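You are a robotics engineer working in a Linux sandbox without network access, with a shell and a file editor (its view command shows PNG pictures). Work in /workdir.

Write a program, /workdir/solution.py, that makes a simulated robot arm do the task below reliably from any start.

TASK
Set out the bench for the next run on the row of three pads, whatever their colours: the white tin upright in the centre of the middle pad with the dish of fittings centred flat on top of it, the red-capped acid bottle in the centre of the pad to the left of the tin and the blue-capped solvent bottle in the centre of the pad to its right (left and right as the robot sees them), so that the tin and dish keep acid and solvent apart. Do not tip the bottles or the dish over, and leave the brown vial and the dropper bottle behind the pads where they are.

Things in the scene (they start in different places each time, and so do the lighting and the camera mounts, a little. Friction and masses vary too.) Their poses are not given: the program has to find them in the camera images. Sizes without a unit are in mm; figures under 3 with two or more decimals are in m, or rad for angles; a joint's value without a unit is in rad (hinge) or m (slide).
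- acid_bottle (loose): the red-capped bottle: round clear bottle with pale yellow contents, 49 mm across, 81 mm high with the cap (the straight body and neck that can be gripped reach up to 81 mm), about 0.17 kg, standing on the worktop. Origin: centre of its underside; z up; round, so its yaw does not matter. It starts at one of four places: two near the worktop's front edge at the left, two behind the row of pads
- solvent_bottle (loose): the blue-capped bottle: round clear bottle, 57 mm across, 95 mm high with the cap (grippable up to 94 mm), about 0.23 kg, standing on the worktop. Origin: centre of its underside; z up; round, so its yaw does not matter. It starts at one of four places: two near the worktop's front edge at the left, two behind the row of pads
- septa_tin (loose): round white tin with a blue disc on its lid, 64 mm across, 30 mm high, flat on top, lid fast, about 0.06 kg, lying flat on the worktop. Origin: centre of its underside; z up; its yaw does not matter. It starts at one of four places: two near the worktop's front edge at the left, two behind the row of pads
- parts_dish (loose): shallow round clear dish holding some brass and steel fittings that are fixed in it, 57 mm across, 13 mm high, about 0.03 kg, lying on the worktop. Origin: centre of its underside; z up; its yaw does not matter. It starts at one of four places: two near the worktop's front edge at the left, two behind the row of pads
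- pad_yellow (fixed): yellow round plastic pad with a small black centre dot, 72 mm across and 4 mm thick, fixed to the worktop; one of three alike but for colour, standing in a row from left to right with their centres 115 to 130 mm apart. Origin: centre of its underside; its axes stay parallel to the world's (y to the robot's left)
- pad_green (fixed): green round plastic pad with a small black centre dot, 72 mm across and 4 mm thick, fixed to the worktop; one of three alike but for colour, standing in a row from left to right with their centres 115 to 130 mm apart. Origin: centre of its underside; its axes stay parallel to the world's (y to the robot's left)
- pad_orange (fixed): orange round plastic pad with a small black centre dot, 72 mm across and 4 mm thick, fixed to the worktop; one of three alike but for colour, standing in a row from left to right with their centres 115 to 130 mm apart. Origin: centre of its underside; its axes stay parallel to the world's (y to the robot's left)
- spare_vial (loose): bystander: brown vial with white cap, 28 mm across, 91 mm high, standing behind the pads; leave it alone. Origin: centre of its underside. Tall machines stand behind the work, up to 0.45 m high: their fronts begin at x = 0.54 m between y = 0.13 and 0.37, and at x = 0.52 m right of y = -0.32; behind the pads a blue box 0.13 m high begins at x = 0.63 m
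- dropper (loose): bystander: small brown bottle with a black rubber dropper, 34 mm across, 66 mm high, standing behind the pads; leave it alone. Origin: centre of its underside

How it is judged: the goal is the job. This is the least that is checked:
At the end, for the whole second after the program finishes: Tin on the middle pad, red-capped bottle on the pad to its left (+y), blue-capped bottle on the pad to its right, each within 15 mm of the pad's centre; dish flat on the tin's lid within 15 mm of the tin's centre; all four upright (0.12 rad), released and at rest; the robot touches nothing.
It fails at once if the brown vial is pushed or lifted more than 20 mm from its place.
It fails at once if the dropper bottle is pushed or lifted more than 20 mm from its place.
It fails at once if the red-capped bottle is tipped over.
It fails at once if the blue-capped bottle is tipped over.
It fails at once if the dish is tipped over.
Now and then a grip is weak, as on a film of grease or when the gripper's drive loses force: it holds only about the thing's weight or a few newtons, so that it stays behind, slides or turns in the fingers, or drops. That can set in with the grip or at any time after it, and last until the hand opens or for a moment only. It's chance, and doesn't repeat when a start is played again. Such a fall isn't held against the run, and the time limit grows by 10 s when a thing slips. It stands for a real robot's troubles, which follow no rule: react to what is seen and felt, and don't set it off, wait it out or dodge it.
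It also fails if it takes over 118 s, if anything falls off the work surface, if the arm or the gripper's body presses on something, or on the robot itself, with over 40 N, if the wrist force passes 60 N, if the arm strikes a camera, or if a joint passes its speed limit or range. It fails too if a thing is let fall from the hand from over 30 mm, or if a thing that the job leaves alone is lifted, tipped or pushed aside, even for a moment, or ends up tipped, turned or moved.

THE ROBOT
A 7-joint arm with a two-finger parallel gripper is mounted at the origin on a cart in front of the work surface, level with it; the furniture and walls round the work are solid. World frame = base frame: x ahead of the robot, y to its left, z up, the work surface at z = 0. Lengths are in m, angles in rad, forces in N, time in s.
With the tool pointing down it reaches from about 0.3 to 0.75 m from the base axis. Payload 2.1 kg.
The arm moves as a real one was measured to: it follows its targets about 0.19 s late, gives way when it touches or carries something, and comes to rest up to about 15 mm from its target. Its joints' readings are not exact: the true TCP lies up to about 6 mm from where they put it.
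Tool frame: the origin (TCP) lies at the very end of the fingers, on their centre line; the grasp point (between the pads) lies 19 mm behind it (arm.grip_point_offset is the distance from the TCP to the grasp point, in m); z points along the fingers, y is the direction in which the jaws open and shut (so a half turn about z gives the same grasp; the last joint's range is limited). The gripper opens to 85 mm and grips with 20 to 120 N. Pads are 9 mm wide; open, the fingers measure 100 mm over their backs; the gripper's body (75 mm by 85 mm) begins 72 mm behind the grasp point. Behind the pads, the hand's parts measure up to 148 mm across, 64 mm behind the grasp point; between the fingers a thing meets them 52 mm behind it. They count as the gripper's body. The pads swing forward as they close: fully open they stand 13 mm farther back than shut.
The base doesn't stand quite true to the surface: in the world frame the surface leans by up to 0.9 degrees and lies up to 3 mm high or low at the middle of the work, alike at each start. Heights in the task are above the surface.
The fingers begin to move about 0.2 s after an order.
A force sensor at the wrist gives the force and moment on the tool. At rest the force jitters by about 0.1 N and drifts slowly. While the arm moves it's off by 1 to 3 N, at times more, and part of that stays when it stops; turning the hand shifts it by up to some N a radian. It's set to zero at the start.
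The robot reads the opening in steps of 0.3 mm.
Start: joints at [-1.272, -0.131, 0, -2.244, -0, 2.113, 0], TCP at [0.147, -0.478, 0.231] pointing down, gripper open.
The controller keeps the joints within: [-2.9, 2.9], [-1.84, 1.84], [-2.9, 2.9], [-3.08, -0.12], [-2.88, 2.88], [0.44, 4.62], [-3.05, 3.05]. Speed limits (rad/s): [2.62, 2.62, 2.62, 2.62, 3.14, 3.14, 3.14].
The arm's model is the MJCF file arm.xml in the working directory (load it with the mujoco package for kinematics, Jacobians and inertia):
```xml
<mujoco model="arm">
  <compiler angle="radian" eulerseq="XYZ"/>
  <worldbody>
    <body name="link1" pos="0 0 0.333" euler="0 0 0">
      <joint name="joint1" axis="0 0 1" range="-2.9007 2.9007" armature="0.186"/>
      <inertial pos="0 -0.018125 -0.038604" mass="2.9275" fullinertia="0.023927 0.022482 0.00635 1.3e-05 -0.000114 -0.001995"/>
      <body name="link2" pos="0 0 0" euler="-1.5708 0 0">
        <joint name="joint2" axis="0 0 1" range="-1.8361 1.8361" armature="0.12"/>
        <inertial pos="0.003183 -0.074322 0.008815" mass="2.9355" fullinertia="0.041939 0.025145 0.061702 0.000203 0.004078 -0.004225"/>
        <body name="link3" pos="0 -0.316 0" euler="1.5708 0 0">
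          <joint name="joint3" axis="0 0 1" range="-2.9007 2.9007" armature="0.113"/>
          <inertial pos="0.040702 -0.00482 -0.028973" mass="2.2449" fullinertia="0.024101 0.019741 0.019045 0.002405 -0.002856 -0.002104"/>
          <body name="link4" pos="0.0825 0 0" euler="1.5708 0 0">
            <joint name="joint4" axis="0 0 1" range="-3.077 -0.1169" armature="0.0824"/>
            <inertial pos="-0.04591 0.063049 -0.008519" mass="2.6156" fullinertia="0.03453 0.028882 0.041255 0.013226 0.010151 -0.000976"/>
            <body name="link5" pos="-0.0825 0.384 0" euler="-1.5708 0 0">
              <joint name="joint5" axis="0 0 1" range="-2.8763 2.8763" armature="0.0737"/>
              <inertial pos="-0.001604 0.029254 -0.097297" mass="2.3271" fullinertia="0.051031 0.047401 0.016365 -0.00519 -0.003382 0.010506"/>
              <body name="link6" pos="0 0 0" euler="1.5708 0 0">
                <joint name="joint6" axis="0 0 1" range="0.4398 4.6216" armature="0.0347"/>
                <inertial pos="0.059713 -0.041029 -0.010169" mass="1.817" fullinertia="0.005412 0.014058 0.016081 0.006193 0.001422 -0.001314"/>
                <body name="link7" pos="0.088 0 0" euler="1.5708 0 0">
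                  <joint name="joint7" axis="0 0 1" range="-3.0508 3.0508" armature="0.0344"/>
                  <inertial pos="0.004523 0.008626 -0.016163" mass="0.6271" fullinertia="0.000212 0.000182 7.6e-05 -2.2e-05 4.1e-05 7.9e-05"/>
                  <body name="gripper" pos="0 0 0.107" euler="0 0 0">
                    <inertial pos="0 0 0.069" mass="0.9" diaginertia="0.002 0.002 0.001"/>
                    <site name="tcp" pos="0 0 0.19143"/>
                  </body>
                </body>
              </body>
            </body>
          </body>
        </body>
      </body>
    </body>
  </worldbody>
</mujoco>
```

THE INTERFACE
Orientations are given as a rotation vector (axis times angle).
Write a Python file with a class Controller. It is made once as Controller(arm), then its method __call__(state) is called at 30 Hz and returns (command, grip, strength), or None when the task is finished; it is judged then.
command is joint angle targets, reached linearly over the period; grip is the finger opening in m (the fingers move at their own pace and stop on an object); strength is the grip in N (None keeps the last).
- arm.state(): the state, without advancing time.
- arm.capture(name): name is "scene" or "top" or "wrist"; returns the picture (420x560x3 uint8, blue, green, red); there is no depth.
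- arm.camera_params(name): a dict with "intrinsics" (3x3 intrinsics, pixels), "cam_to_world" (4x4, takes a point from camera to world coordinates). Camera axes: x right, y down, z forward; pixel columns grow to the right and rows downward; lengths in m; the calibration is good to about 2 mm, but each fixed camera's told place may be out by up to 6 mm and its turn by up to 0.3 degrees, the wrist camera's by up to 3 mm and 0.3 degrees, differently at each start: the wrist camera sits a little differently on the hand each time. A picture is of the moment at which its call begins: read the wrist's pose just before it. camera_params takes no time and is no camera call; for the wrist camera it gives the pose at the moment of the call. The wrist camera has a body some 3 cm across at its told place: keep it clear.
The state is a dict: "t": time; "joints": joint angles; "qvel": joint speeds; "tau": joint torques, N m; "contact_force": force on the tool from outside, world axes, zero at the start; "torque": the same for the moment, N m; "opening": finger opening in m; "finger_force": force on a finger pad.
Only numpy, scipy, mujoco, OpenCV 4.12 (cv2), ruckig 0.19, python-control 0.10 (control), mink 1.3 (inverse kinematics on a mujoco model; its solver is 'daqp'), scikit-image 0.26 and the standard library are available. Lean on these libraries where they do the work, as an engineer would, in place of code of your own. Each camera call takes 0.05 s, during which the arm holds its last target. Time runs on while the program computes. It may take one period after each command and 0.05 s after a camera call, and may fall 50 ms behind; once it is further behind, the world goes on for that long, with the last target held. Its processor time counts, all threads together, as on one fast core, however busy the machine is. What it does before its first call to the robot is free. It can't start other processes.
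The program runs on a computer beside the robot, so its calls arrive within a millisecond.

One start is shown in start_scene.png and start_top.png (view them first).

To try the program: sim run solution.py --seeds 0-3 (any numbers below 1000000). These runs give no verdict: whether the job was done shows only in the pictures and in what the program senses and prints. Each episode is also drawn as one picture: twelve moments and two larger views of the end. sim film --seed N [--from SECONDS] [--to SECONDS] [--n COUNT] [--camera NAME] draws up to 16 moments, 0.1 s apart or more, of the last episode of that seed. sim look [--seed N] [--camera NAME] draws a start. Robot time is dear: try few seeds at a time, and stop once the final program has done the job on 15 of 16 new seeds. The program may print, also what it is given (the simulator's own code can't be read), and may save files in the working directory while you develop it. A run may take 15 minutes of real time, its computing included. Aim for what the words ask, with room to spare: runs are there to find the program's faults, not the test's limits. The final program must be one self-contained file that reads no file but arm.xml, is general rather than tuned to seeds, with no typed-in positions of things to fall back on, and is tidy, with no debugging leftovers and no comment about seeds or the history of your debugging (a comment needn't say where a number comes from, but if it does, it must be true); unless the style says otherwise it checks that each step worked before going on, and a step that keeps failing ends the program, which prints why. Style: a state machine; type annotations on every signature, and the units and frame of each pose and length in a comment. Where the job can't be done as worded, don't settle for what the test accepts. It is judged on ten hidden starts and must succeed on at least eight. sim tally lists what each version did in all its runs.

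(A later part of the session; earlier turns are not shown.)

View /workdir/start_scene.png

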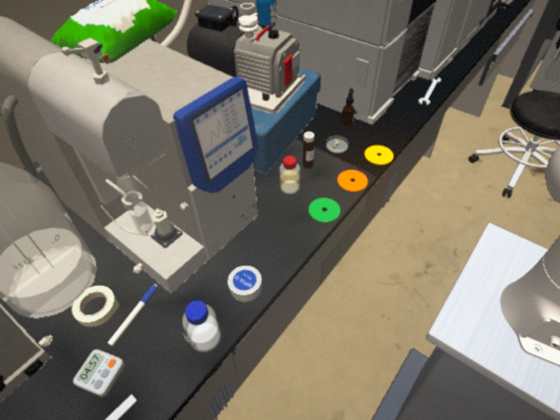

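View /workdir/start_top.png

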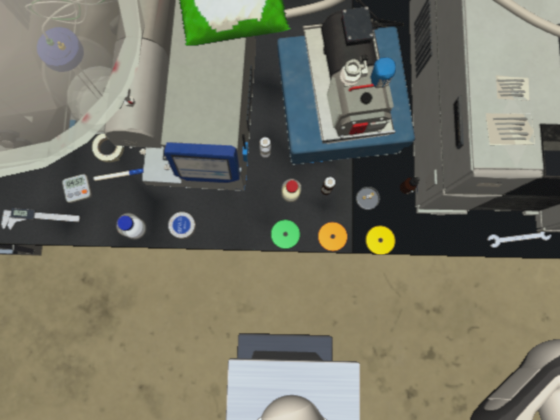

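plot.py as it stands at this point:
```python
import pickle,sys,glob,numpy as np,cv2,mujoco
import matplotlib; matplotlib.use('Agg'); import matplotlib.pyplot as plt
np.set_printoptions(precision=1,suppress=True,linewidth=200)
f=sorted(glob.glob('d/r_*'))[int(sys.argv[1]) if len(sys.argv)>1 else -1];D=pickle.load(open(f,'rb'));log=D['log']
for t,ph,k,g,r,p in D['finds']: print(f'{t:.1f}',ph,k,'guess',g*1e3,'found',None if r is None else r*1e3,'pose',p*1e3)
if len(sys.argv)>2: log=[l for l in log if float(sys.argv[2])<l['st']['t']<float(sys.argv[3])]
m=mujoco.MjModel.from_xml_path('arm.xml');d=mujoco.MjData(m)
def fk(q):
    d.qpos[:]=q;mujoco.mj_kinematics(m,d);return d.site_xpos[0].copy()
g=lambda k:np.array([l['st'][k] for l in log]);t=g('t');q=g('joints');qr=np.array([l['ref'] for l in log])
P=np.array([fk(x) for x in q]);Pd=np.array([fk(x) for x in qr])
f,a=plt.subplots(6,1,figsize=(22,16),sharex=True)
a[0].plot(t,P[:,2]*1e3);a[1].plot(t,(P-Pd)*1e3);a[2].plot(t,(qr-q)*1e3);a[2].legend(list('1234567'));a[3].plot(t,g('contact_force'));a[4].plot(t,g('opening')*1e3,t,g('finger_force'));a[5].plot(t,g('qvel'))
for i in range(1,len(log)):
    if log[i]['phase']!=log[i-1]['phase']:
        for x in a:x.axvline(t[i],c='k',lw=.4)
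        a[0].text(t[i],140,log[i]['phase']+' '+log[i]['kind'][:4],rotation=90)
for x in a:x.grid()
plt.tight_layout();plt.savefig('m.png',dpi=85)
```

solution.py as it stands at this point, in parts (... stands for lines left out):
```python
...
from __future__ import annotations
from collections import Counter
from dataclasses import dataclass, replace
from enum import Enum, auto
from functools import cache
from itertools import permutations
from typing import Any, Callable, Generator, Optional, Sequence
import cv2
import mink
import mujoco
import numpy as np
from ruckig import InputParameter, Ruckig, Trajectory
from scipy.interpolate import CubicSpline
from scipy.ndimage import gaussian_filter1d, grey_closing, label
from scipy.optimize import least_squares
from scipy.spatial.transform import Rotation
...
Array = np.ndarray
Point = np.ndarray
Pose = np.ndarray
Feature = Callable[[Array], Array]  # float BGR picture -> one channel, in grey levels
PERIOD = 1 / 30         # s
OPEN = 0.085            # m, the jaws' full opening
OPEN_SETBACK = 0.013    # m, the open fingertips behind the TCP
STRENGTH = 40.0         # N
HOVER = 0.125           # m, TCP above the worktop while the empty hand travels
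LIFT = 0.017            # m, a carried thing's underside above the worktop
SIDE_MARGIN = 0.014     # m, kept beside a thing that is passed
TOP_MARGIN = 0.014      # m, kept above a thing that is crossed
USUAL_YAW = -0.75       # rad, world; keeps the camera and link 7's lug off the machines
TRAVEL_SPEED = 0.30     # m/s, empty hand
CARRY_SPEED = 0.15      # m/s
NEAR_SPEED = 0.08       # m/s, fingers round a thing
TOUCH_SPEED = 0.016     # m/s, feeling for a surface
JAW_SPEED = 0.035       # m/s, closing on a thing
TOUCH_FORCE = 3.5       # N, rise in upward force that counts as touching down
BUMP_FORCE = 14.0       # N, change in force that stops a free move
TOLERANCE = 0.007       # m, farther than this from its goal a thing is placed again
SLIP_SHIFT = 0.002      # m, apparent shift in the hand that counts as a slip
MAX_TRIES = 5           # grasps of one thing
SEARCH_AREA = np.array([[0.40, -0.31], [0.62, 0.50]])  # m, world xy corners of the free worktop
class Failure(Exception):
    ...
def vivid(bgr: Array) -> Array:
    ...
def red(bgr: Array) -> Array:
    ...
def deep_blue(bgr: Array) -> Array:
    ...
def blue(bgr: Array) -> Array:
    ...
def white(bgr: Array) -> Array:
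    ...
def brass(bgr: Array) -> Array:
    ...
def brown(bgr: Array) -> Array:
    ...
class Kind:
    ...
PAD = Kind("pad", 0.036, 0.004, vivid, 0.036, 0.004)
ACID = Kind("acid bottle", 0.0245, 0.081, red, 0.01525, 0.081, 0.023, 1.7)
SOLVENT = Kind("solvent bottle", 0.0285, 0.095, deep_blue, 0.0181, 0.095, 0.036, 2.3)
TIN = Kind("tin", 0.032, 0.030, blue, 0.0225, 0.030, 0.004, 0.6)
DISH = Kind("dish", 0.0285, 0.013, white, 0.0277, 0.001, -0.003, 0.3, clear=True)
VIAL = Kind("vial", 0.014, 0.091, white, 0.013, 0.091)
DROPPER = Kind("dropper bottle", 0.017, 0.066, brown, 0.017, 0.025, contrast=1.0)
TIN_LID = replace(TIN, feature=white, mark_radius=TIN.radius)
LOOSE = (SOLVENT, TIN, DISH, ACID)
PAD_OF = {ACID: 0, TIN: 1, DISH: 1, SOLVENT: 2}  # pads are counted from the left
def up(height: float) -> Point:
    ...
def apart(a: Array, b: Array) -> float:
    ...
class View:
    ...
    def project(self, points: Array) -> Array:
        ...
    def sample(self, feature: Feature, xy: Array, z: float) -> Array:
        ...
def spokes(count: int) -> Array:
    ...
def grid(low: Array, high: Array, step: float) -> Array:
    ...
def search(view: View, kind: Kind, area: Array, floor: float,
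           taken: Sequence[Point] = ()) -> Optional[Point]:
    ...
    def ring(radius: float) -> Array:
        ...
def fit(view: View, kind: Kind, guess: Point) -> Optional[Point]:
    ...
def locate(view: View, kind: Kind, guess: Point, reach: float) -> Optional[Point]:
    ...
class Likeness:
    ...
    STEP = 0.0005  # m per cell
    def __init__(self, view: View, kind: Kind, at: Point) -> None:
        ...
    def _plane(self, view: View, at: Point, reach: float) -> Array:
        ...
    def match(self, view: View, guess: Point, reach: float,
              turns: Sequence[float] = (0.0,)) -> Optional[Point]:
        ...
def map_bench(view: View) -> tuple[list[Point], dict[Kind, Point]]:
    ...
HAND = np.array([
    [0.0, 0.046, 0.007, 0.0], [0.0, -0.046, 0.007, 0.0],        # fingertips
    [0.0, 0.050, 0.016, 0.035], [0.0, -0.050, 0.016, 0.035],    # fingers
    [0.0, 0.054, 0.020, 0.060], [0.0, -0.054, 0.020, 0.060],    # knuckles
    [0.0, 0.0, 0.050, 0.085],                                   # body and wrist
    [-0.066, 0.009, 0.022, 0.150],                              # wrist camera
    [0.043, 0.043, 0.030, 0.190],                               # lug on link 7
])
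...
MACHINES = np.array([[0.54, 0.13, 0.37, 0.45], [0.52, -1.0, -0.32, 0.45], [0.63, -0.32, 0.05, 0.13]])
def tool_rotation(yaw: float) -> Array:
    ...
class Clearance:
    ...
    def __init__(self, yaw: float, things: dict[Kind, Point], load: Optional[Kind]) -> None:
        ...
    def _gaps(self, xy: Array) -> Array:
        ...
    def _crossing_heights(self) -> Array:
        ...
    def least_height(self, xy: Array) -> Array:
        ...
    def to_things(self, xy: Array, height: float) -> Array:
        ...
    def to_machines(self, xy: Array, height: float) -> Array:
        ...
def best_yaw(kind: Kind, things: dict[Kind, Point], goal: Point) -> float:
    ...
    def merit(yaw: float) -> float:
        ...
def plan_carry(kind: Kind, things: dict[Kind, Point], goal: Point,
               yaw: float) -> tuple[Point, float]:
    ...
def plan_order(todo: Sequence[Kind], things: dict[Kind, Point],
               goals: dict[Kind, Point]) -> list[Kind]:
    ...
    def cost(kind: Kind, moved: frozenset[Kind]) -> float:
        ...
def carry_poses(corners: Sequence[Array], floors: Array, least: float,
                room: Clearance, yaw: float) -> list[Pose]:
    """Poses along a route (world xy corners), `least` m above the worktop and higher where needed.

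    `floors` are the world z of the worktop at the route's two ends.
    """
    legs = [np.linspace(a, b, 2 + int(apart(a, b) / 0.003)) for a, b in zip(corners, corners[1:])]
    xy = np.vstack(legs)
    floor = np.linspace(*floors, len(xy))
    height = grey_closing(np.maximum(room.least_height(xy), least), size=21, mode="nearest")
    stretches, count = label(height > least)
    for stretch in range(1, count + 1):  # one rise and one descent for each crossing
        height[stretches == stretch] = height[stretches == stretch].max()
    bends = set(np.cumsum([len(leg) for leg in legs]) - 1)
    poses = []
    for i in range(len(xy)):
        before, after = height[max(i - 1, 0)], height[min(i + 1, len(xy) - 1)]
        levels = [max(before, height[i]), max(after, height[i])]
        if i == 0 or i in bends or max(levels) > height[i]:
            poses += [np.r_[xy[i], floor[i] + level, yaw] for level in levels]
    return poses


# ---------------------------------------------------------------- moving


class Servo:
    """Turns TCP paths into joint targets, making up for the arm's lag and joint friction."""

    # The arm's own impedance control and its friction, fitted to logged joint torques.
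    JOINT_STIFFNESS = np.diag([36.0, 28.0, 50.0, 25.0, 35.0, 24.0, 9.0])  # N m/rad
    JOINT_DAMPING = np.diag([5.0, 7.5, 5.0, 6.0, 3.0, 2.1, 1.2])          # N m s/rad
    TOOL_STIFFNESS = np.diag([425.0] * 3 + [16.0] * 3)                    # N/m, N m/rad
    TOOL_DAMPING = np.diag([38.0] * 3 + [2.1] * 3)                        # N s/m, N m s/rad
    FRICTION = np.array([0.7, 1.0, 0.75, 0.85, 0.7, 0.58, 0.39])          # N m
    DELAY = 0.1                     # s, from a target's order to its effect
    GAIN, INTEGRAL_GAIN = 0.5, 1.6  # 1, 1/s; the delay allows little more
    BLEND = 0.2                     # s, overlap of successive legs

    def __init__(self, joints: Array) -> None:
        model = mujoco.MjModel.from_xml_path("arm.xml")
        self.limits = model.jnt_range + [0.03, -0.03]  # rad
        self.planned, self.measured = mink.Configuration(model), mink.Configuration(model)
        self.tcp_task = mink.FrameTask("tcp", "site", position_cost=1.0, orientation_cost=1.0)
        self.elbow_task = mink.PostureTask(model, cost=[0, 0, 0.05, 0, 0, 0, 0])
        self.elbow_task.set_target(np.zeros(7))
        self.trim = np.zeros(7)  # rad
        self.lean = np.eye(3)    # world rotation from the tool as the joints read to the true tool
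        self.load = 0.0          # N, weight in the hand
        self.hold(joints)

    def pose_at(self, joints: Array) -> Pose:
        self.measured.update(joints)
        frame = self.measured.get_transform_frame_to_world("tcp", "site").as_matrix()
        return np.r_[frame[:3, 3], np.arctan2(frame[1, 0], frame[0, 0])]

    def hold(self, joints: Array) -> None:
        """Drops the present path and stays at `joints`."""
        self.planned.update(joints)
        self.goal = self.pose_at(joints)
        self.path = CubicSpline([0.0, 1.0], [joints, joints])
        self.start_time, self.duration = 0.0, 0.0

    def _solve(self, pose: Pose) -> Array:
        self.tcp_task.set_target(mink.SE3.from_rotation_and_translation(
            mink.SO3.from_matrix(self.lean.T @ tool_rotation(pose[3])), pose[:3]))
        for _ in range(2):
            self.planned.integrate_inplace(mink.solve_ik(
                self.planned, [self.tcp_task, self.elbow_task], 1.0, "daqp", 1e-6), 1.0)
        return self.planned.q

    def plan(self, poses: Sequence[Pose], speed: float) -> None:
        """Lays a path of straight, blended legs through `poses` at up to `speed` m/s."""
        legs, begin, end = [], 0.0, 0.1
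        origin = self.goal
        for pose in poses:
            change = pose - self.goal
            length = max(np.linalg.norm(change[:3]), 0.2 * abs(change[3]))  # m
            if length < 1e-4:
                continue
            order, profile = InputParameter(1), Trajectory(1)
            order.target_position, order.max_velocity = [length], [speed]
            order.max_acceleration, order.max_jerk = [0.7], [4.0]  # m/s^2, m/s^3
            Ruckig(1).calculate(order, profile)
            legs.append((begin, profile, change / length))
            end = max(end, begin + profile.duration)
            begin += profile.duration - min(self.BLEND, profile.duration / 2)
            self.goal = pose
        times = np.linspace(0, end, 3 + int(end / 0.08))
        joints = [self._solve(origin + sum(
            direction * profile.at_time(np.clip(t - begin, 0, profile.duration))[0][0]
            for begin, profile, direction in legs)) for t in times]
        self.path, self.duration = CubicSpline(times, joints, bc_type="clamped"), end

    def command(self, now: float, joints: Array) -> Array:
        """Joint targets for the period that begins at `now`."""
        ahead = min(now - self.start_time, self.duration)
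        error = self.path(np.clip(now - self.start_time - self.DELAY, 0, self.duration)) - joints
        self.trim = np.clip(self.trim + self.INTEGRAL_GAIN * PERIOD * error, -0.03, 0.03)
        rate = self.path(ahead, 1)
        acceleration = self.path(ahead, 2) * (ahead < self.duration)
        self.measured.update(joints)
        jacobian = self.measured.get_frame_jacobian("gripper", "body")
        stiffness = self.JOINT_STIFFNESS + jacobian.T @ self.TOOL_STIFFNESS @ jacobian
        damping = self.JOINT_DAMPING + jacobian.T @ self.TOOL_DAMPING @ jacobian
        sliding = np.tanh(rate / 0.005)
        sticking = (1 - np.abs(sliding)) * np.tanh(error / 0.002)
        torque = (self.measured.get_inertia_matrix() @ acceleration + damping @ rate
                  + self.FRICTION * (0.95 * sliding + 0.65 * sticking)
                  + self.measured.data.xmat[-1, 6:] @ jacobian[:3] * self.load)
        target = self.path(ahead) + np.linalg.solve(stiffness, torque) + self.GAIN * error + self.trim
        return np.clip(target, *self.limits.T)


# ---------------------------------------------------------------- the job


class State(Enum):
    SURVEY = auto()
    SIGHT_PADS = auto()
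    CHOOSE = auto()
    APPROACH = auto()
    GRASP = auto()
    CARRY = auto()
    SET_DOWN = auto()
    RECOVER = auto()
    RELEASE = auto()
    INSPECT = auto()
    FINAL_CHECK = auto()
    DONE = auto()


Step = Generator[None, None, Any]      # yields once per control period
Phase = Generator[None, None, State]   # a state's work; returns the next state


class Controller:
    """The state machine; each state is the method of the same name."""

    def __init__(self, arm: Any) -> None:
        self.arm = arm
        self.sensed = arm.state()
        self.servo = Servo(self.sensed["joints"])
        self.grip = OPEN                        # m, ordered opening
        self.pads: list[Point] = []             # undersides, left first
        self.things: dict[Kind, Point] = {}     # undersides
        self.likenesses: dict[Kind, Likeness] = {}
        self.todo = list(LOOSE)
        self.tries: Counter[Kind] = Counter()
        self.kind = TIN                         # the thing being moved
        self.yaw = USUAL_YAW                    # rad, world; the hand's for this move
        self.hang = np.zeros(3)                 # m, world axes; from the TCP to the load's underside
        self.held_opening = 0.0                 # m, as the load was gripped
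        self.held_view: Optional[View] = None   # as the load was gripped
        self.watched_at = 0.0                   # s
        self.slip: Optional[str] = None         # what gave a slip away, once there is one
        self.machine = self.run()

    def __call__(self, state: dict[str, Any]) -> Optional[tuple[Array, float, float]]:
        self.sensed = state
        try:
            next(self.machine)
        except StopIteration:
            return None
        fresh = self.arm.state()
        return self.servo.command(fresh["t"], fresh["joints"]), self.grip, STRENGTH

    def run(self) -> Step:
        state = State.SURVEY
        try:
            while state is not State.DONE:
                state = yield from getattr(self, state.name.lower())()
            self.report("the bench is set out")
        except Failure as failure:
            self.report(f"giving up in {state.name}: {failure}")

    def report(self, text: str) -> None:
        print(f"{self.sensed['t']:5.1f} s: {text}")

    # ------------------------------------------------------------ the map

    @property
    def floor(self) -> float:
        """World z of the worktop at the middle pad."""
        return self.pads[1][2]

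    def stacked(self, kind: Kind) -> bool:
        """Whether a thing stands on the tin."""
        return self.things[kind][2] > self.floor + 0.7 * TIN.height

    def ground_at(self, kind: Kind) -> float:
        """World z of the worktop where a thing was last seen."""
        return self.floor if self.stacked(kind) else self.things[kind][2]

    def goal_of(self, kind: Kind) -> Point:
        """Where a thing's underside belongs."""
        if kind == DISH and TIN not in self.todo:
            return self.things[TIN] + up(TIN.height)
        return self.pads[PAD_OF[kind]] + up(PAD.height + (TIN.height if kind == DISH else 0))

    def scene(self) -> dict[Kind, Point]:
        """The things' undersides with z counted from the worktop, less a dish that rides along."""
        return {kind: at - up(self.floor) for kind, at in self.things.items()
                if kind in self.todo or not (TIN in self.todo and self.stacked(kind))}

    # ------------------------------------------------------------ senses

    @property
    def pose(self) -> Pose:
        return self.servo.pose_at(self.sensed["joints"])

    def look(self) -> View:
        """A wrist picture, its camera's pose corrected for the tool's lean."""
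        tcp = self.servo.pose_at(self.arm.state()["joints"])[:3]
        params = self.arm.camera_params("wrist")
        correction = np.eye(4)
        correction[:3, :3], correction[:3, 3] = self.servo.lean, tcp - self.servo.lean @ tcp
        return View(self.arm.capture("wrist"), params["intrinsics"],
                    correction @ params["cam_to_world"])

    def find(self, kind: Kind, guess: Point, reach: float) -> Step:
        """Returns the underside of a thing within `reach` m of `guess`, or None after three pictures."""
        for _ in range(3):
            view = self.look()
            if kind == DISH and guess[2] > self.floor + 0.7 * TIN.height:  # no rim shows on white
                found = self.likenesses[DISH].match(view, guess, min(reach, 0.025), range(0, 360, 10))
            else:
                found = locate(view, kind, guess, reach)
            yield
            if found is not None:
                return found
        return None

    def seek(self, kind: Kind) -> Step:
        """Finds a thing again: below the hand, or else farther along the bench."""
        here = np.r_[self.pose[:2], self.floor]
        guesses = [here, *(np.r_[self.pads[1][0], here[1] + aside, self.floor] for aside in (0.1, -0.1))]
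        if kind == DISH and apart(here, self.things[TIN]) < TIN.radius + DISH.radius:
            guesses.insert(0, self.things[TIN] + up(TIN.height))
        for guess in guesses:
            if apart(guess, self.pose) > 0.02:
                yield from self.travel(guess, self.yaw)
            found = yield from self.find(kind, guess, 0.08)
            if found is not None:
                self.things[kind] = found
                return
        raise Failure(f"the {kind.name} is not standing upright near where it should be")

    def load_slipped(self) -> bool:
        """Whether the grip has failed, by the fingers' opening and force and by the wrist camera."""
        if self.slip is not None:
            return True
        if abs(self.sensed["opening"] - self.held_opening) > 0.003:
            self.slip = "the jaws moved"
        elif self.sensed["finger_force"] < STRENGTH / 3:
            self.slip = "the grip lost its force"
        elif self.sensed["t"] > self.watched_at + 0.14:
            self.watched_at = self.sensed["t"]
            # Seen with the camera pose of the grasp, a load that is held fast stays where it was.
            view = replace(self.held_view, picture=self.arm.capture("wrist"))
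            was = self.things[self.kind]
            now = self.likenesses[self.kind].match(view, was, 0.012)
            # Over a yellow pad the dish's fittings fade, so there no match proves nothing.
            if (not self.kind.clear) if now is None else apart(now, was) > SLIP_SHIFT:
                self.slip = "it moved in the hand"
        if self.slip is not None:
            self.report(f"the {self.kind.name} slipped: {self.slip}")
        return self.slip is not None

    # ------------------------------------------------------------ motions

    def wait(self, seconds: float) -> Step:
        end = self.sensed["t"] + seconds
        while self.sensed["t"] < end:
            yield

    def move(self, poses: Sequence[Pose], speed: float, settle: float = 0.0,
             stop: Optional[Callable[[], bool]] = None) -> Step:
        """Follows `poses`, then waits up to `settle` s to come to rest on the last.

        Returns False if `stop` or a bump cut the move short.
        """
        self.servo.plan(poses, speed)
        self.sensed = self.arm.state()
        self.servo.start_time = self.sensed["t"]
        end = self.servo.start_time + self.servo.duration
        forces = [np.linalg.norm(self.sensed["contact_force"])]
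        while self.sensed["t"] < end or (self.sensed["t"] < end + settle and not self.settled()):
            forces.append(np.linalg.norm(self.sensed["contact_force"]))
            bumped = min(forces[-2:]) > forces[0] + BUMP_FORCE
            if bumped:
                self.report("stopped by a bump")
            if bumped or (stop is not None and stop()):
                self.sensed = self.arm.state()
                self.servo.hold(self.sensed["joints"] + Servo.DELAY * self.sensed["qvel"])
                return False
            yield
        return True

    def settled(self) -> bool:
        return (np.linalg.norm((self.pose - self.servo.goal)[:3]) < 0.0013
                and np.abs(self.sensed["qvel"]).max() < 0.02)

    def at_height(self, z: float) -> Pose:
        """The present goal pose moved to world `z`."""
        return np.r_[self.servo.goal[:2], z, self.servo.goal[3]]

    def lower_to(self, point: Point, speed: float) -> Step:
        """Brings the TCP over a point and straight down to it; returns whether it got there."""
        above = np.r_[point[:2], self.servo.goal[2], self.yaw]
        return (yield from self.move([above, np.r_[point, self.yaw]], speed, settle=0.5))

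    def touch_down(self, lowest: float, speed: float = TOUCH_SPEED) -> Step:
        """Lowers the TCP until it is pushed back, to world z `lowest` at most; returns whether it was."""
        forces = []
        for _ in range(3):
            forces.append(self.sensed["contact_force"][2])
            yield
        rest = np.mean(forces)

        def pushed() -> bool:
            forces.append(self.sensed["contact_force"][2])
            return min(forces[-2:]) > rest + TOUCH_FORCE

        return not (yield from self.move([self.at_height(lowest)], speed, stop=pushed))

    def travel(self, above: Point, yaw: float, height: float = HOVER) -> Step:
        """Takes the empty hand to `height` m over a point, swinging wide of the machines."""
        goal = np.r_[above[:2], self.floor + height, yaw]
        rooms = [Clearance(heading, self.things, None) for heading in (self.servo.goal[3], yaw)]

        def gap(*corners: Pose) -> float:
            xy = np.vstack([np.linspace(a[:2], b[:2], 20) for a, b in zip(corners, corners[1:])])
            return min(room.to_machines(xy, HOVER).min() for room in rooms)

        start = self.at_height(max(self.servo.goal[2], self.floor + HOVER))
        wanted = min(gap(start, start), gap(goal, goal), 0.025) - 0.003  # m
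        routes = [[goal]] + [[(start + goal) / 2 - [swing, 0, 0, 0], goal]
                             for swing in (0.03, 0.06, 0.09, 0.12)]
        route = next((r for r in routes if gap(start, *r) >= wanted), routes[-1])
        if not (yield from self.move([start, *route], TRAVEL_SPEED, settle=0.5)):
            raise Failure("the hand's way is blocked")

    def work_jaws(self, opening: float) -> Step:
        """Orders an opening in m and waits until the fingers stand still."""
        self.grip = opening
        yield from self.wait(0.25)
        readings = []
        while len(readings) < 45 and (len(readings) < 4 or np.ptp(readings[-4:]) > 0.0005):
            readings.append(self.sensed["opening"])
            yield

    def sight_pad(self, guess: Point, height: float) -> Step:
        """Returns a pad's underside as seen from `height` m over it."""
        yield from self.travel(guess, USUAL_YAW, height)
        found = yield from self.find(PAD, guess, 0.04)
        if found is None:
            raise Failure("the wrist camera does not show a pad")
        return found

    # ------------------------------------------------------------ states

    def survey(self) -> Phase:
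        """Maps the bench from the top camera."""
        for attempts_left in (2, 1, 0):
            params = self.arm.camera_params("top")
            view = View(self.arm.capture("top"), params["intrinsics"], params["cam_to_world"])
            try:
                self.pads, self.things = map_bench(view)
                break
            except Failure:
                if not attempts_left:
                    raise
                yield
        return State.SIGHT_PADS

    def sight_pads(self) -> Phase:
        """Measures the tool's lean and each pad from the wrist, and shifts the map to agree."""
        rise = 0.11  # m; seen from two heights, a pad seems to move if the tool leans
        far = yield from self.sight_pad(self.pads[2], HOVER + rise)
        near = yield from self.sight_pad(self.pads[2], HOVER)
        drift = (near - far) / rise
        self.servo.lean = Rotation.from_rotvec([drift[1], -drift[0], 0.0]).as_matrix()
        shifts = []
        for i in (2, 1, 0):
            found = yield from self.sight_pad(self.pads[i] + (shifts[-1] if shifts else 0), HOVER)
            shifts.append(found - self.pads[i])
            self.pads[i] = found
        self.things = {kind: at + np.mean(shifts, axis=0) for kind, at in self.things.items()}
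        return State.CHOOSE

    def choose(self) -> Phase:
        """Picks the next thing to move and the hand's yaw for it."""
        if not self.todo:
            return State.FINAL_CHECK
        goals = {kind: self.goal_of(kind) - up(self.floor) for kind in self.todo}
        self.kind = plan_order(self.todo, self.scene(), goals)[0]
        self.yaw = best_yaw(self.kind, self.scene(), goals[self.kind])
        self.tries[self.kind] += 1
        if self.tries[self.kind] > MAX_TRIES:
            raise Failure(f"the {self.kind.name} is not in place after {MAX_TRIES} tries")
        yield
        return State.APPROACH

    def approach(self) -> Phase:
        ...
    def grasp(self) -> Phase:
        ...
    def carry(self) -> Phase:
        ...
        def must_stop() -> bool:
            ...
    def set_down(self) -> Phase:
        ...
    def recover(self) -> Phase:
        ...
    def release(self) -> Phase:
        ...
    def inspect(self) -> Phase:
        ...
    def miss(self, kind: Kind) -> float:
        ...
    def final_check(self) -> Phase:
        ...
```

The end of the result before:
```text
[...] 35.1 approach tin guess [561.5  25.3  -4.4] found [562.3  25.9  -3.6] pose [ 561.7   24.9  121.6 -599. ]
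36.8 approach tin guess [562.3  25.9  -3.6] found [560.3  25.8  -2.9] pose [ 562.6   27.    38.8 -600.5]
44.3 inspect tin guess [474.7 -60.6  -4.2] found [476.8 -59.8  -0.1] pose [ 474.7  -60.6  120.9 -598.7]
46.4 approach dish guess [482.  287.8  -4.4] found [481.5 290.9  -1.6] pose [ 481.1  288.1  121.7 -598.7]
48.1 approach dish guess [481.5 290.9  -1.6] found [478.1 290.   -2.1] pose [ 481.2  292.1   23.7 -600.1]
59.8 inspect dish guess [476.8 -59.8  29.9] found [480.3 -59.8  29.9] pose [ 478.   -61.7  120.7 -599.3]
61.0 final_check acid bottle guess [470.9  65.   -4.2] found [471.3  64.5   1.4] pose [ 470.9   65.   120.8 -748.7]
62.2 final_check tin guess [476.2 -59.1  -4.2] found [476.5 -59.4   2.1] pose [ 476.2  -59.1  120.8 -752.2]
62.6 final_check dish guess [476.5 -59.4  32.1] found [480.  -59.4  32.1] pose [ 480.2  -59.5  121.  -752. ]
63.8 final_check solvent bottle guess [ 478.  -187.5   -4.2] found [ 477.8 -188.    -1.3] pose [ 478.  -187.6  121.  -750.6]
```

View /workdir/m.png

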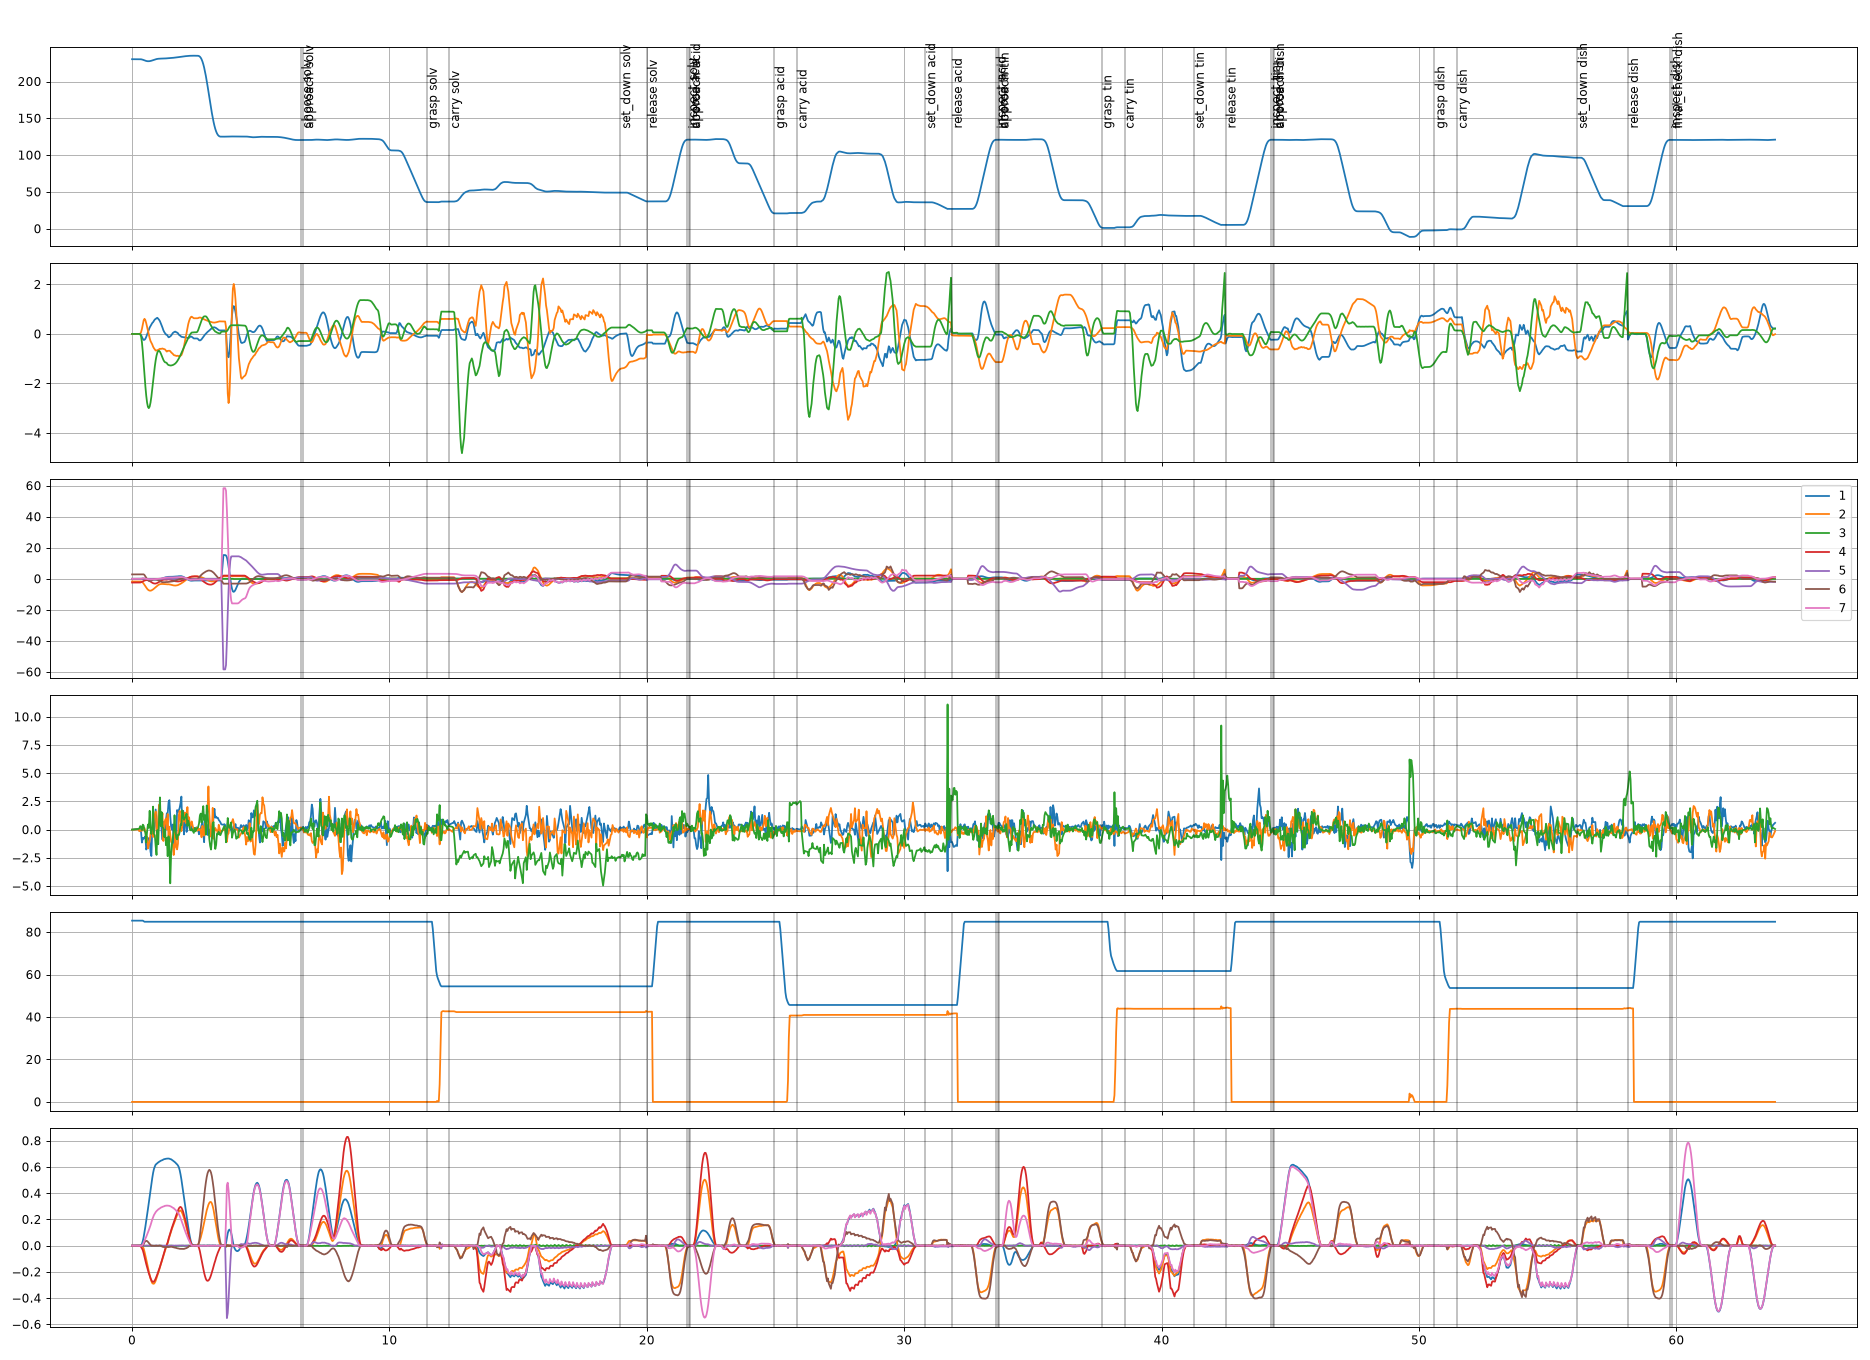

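```bash
cd /workdir; python - <<'E'
s=open('solution.py').read()
def rep(a,b):
    global s
    assert s.count(a)==1,(s.count(a),a); s=s.replace(a,b)
def between(a,b,new):
    global s
    i=s.index(a);j=s.index(b,i) if b else len(s);s=s[:i]+new+s[j:]
between("        joints = [self._solve(origin","    def command(",'''        before = self.planned.q
        joints = np.array([self._solve(origin + sum(
            direction * profile.at_time(np.clip(t - begin, 0, profile.duration))[0][0]
            for begin, profile, direction in legs)) for t in times])
        # Any tilt the tool starts with is eased out instead of being dropped at once.
        joints += np.outer(1 + np.cos(np.pi * times / end), before - joints[0]) / 2
        self.path, self.duration = CubicSpline(times, joints, bc_type="clamped"), end

''')
between("    def sight_pad(self","    # ------------------------------------------------------------ states",'''    def sight_pad(self, guess: Point) -> Step:
        """Returns the underside of the pad below the hand."""
        found = yield from self.find(PAD, guess, 0.04)
        if found is None:
            raise Failure("the wrist camera does not show a pad")
        return found

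''')
between("    def sight_pads(self","    def choose(",'''    def calibrate(self) -> Phase:
        """Shifts the map to agree with the wrist camera, and measures how the tool leans.

        Seen from two heights, a pad seems to move if the tool is not as upright as the joints read.
        """
        yield from self.travel(self.pads[2], USUAL_YAW)
        far = yield from self.sight_pad(self.pads[2])
        shift = far - self.pads[2]
        self.pads = [pad + shift for pad in self.pads]
        self.things = {kind: at + shift for kind, at in self.things.items()}
        low = max(0.03, Clearance(USUAL_YAW, self.scene(), None).least_height(far[:2]))  # m
        if not (yield from self.lower_to(far + up(low), CARRY_SPEED)):
            raise Failure("the way down to the pad is blocked")
        near = yield from self.sight_pad(far)
        drift = (near - far) / max(HOVER - low, 0.05)
        self.servo.lean = Rotation.from_rotvec([drift[1], -drift[0], 0.0]).as_matrix()
        return State.SIGHT_PADS

    def sight_pads(self) -> Phase:
        """Measures each pad from straight above it and shifts the things' places along with them."""
        shifts = []
        for i in (2, 1, 0):
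            yield from self.travel(self.pads[i], USUAL_YAW)
            shifts.append((yield from self.sight_pad(self.pads[i])) - self.pads[i])
            self.pads[i] = self.pads[i] + shifts[-1]
        self.things = {kind: at + np.mean(shifts, axis=0) for kind, at in self.things.items()}
        return State.CHOOSE

''')
rep("        return State.SIGHT_PADS\n\n    def calibrate","        return State.CALIBRATE\n\n    def calibrate")
rep("    SIGHT_PADS = auto()","    CALIBRATE = auto()\n    SIGHT_PADS = auto()")
rep('''yaw: float, height: float = HOVER) -> Step:
        """Takes the empty hand to `height` m over a point''','''yaw: float) -> Step:
        """Takes the empty hand to hover over a point''')
rep("self.floor + height, yaw]","self.floor + HOVER, yaw]")
open('solution.py','w').write(s)
E
cat solution.py devtail.py > dev.py; sim run dev.py --seeds 6-9; python plot.py
```

```text
seed 6: ran (65.33 s, 0.18 s of it while the program computed)
  peaks (forces smoothed over 0.04 s; joint_speed as a share of its limit): {'wrist_N': 6.78, 'joint_speed': 0.32}
  printed:
     23.4 s: the solvent bottle is 3.6 mm from its goal
     35.1 s: the tin is 3.3 mm from its goal
     48.0 s: the dish is 1.6 mm from its goal
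     60.2 s: the acid bottle is 3.8 mm from its goal
     61.1 s: the acid bottle is 3.2 mm from its goal
     62.3 s: the tin is 2.9 mm from its goal
     62.7 s: the dish is 1.6 mm from its goal
     63.9 s: the solvent bottle is 3.7 mm from its goal
     63.9 s: the bench is set out
    d/r_1799220994.pk
seed 7: ran (64.58 s, 0.23 s of it while the program computed)
  peaks (forces smoothed over 0.04 s; joint_speed as a share of its limit): {'wrist_N': 6.16, 'joint_speed': 0.31}
  printed:
     18.4 s: the solvent bottle is 2.0 mm from its goal
     31.2 s: the tin is 2.9 mm from its goal
     48.1 s: the dish is 1.4 mm from its goal
     59.6 s: the acid bottle is 1.4 mm from its goal
     60.4 s: the acid bottle is 1.4 mm from its goal
     61.6 s: the tin is 2.2 mm from its goal
     62.0 s: the dish is 1.8 mm from its goal
     63.1 s: the solvent bottle is 2.2 mm from its goal
     63.1 s: the bench is set out
    d/r_1799220981.pk
seed 8: ran (65.35 s, 0.42 s of it while the program computed)
  peaks (forces smoothed over 0.04 s; joint_speed as a share of its limit): {'wrist_N': 6.86, 'joint_speed': 0.32}
  printed:
     19.5 s: the solvent bottle is 2.0 mm from its goal
     33.8 s: the tin is 2.8 mm from its goal
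     46.9 s: the acid bottle is 0.7 mm from its goal
     59.9 s: the dish is 2.0 mm from its goal
     61.1 s: the acid bottle is 0.3 mm from its goal
     62.3 s: the tin is 2.0 mm from its goal
     62.7 s: the dish is 1.5 mm from its goal
     63.9 s: the solvent bottle is 2.2 mm from its goal
     63.9 s: the bench is set out
    d/r_1799221014.pk
seed 9: ran (64.25 s, 0.17 s of it while the program computed)
  peaks (forces smoothed over 0.04 s; joint_speed as a share of its limit): {'wrist_N': 5.73, 'joint_speed': 0.36}
  printed:
     19.6 s: the solvent bottle is 2.6 mm from its goal
     31.4 s: the acid bottle is 2.3 mm from its goal
     41.3 s: the tin is 2.6 mm from its goal
     58.9 s: the dish is 1.6 mm from its goal
     60.1 s: the acid bottle is 2.7 mm from its goal
     61.3 s: the tin is 2.3 mm from its goal
     61.6 s: the dish is 1.1 mm from its goal
     62.8 s: the solvent bottle is 3.3 mm from its goal
     62.8 s: the bench is set out
    d/r_1799221020.pk
seed 6 drawn, picture: /workdir/pics/film_13_6.png
seed 7 drawn, picture: /workdir/pics/film_13_7.png
seed 8 drawn, picture: /workdir/pics/film_13_8.png
seed 9 drawn, picture: /workdir/pics/film_13_9.png
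4 run
2.4 calibrate pad guess [ 478. -193.    0.] found [ 474.7 -200.    -1.7] pose [ 477.8 -192.2  125.1 -749.4]
3.8 calibrate pad guess [ 474.7 -200.    -1.7] found [ 475.9 -197.3   -3.4] pose [ 475.3 -200.1   28.7 -751.4]
4.9 sight_pads pad guess [ 474.7 -200.    -1.7] found [ 476.4 -196.4   -2. ] pose [ 474.2 -199.9  123.6 -749.7]
6.0 sight_pads pad guess [470.2 -84.5  -1.7] found [473.  -79.8  -3.1] pose [ 469.5  -84.5  123.2 -749.5]
7.2 sight_pads pad guess [474.7  41.5  -1.7] found [478.1  46.9  -0.7] pose [ 474.7   41.   121.6 -747.8]
8.8 approach solvent bottle guess [474.3 281.6  -1.9] found [476.6 280.1   0.4] pose [ 473.8  281.7  122.8 -448.5]
9.6 approach solvent bottle guess [476.6 280.1   0.4] found [476.  280.1   1. ] pose [ 476.4  280.3  108.  -450.8]
19.6 inspect solvent bottle guess [ 477.4 -199.8   -3.1] found [ 478.6 -197.7    0.7] pose [ 477.4 -199.8  122.3 -448.5]
20.8 approach acid bottle guess [ 576.3 -171.4   -1.9] found [ 575.4 -172.4   -2. ] pose [ 576.4 -171.   122.9 -598.3]
21.6 approach acid bottle guess [ 575.4 -172.4   -2. ] found [ 575.2 -172.3   -0.2] pose [ 575.5 -171.9   91.3 -598.5]
31.4 inspect acid bottle guess [478.1  44.8  -3.1] found [480.   45.8   3.2] pose [ 478.1   44.8  121.9 -600.2]
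32.4 approach tin guess [564.3  28.1  -1.9] found [565.1  28.8   0. ] pose [ 564.4   27.9  122.8 -748.7]
33.6 approach tin guess [565.1  28.8   0. ] found [563.6  29.1   0.3] pose [ 565.3   30.1   42.3 -751.7]
41.3 inspect tin guess [472.6 -82.3  -3.1] found [475.4 -80.9   3.3] pose [ 472.6  -82.3  121.8 -749.5]
44.7 approach dish guess [483.3 412.1  -1.9] found [484.6 412.5   2.1] pose [ 482.6  412.5  123.3 -748.8]
46.0 approach dish guess [484.6 412.5   2.1] found [481.4 411.7   1.8] pose [ 484.5  413.2   27.2 -749. ]
58.9 inspect dish guess [475.4 -80.9  33.3] found [476.9 -80.4  33.3] pose [ 474.7  -83.3  121.9 -748.6]
60.1 final_check acid bottle guess [479.7  45.7  -3.1] found [480.1  45.2   2.9] pose [ 479.7   45.7  121.9 -748.6]
61.3 final_check tin guess [474.8 -80.4  -3.1] found [475.2 -80.7   5.2] pose [ 474.7  -80.4  121.9 -751.7]
61.6 final_check dish guess [475.2 -80.7  35.2] found [476.2 -80.2  35.2] pose [ 476.5  -80.2  122.1 -750.7]
62.8 final_check solvent bottle guess [ 479.  -197.5   -3.1] found [ 478.5 -198.9    0.9] pose [ 478.9 -197.5  122.3 -751.5]
```

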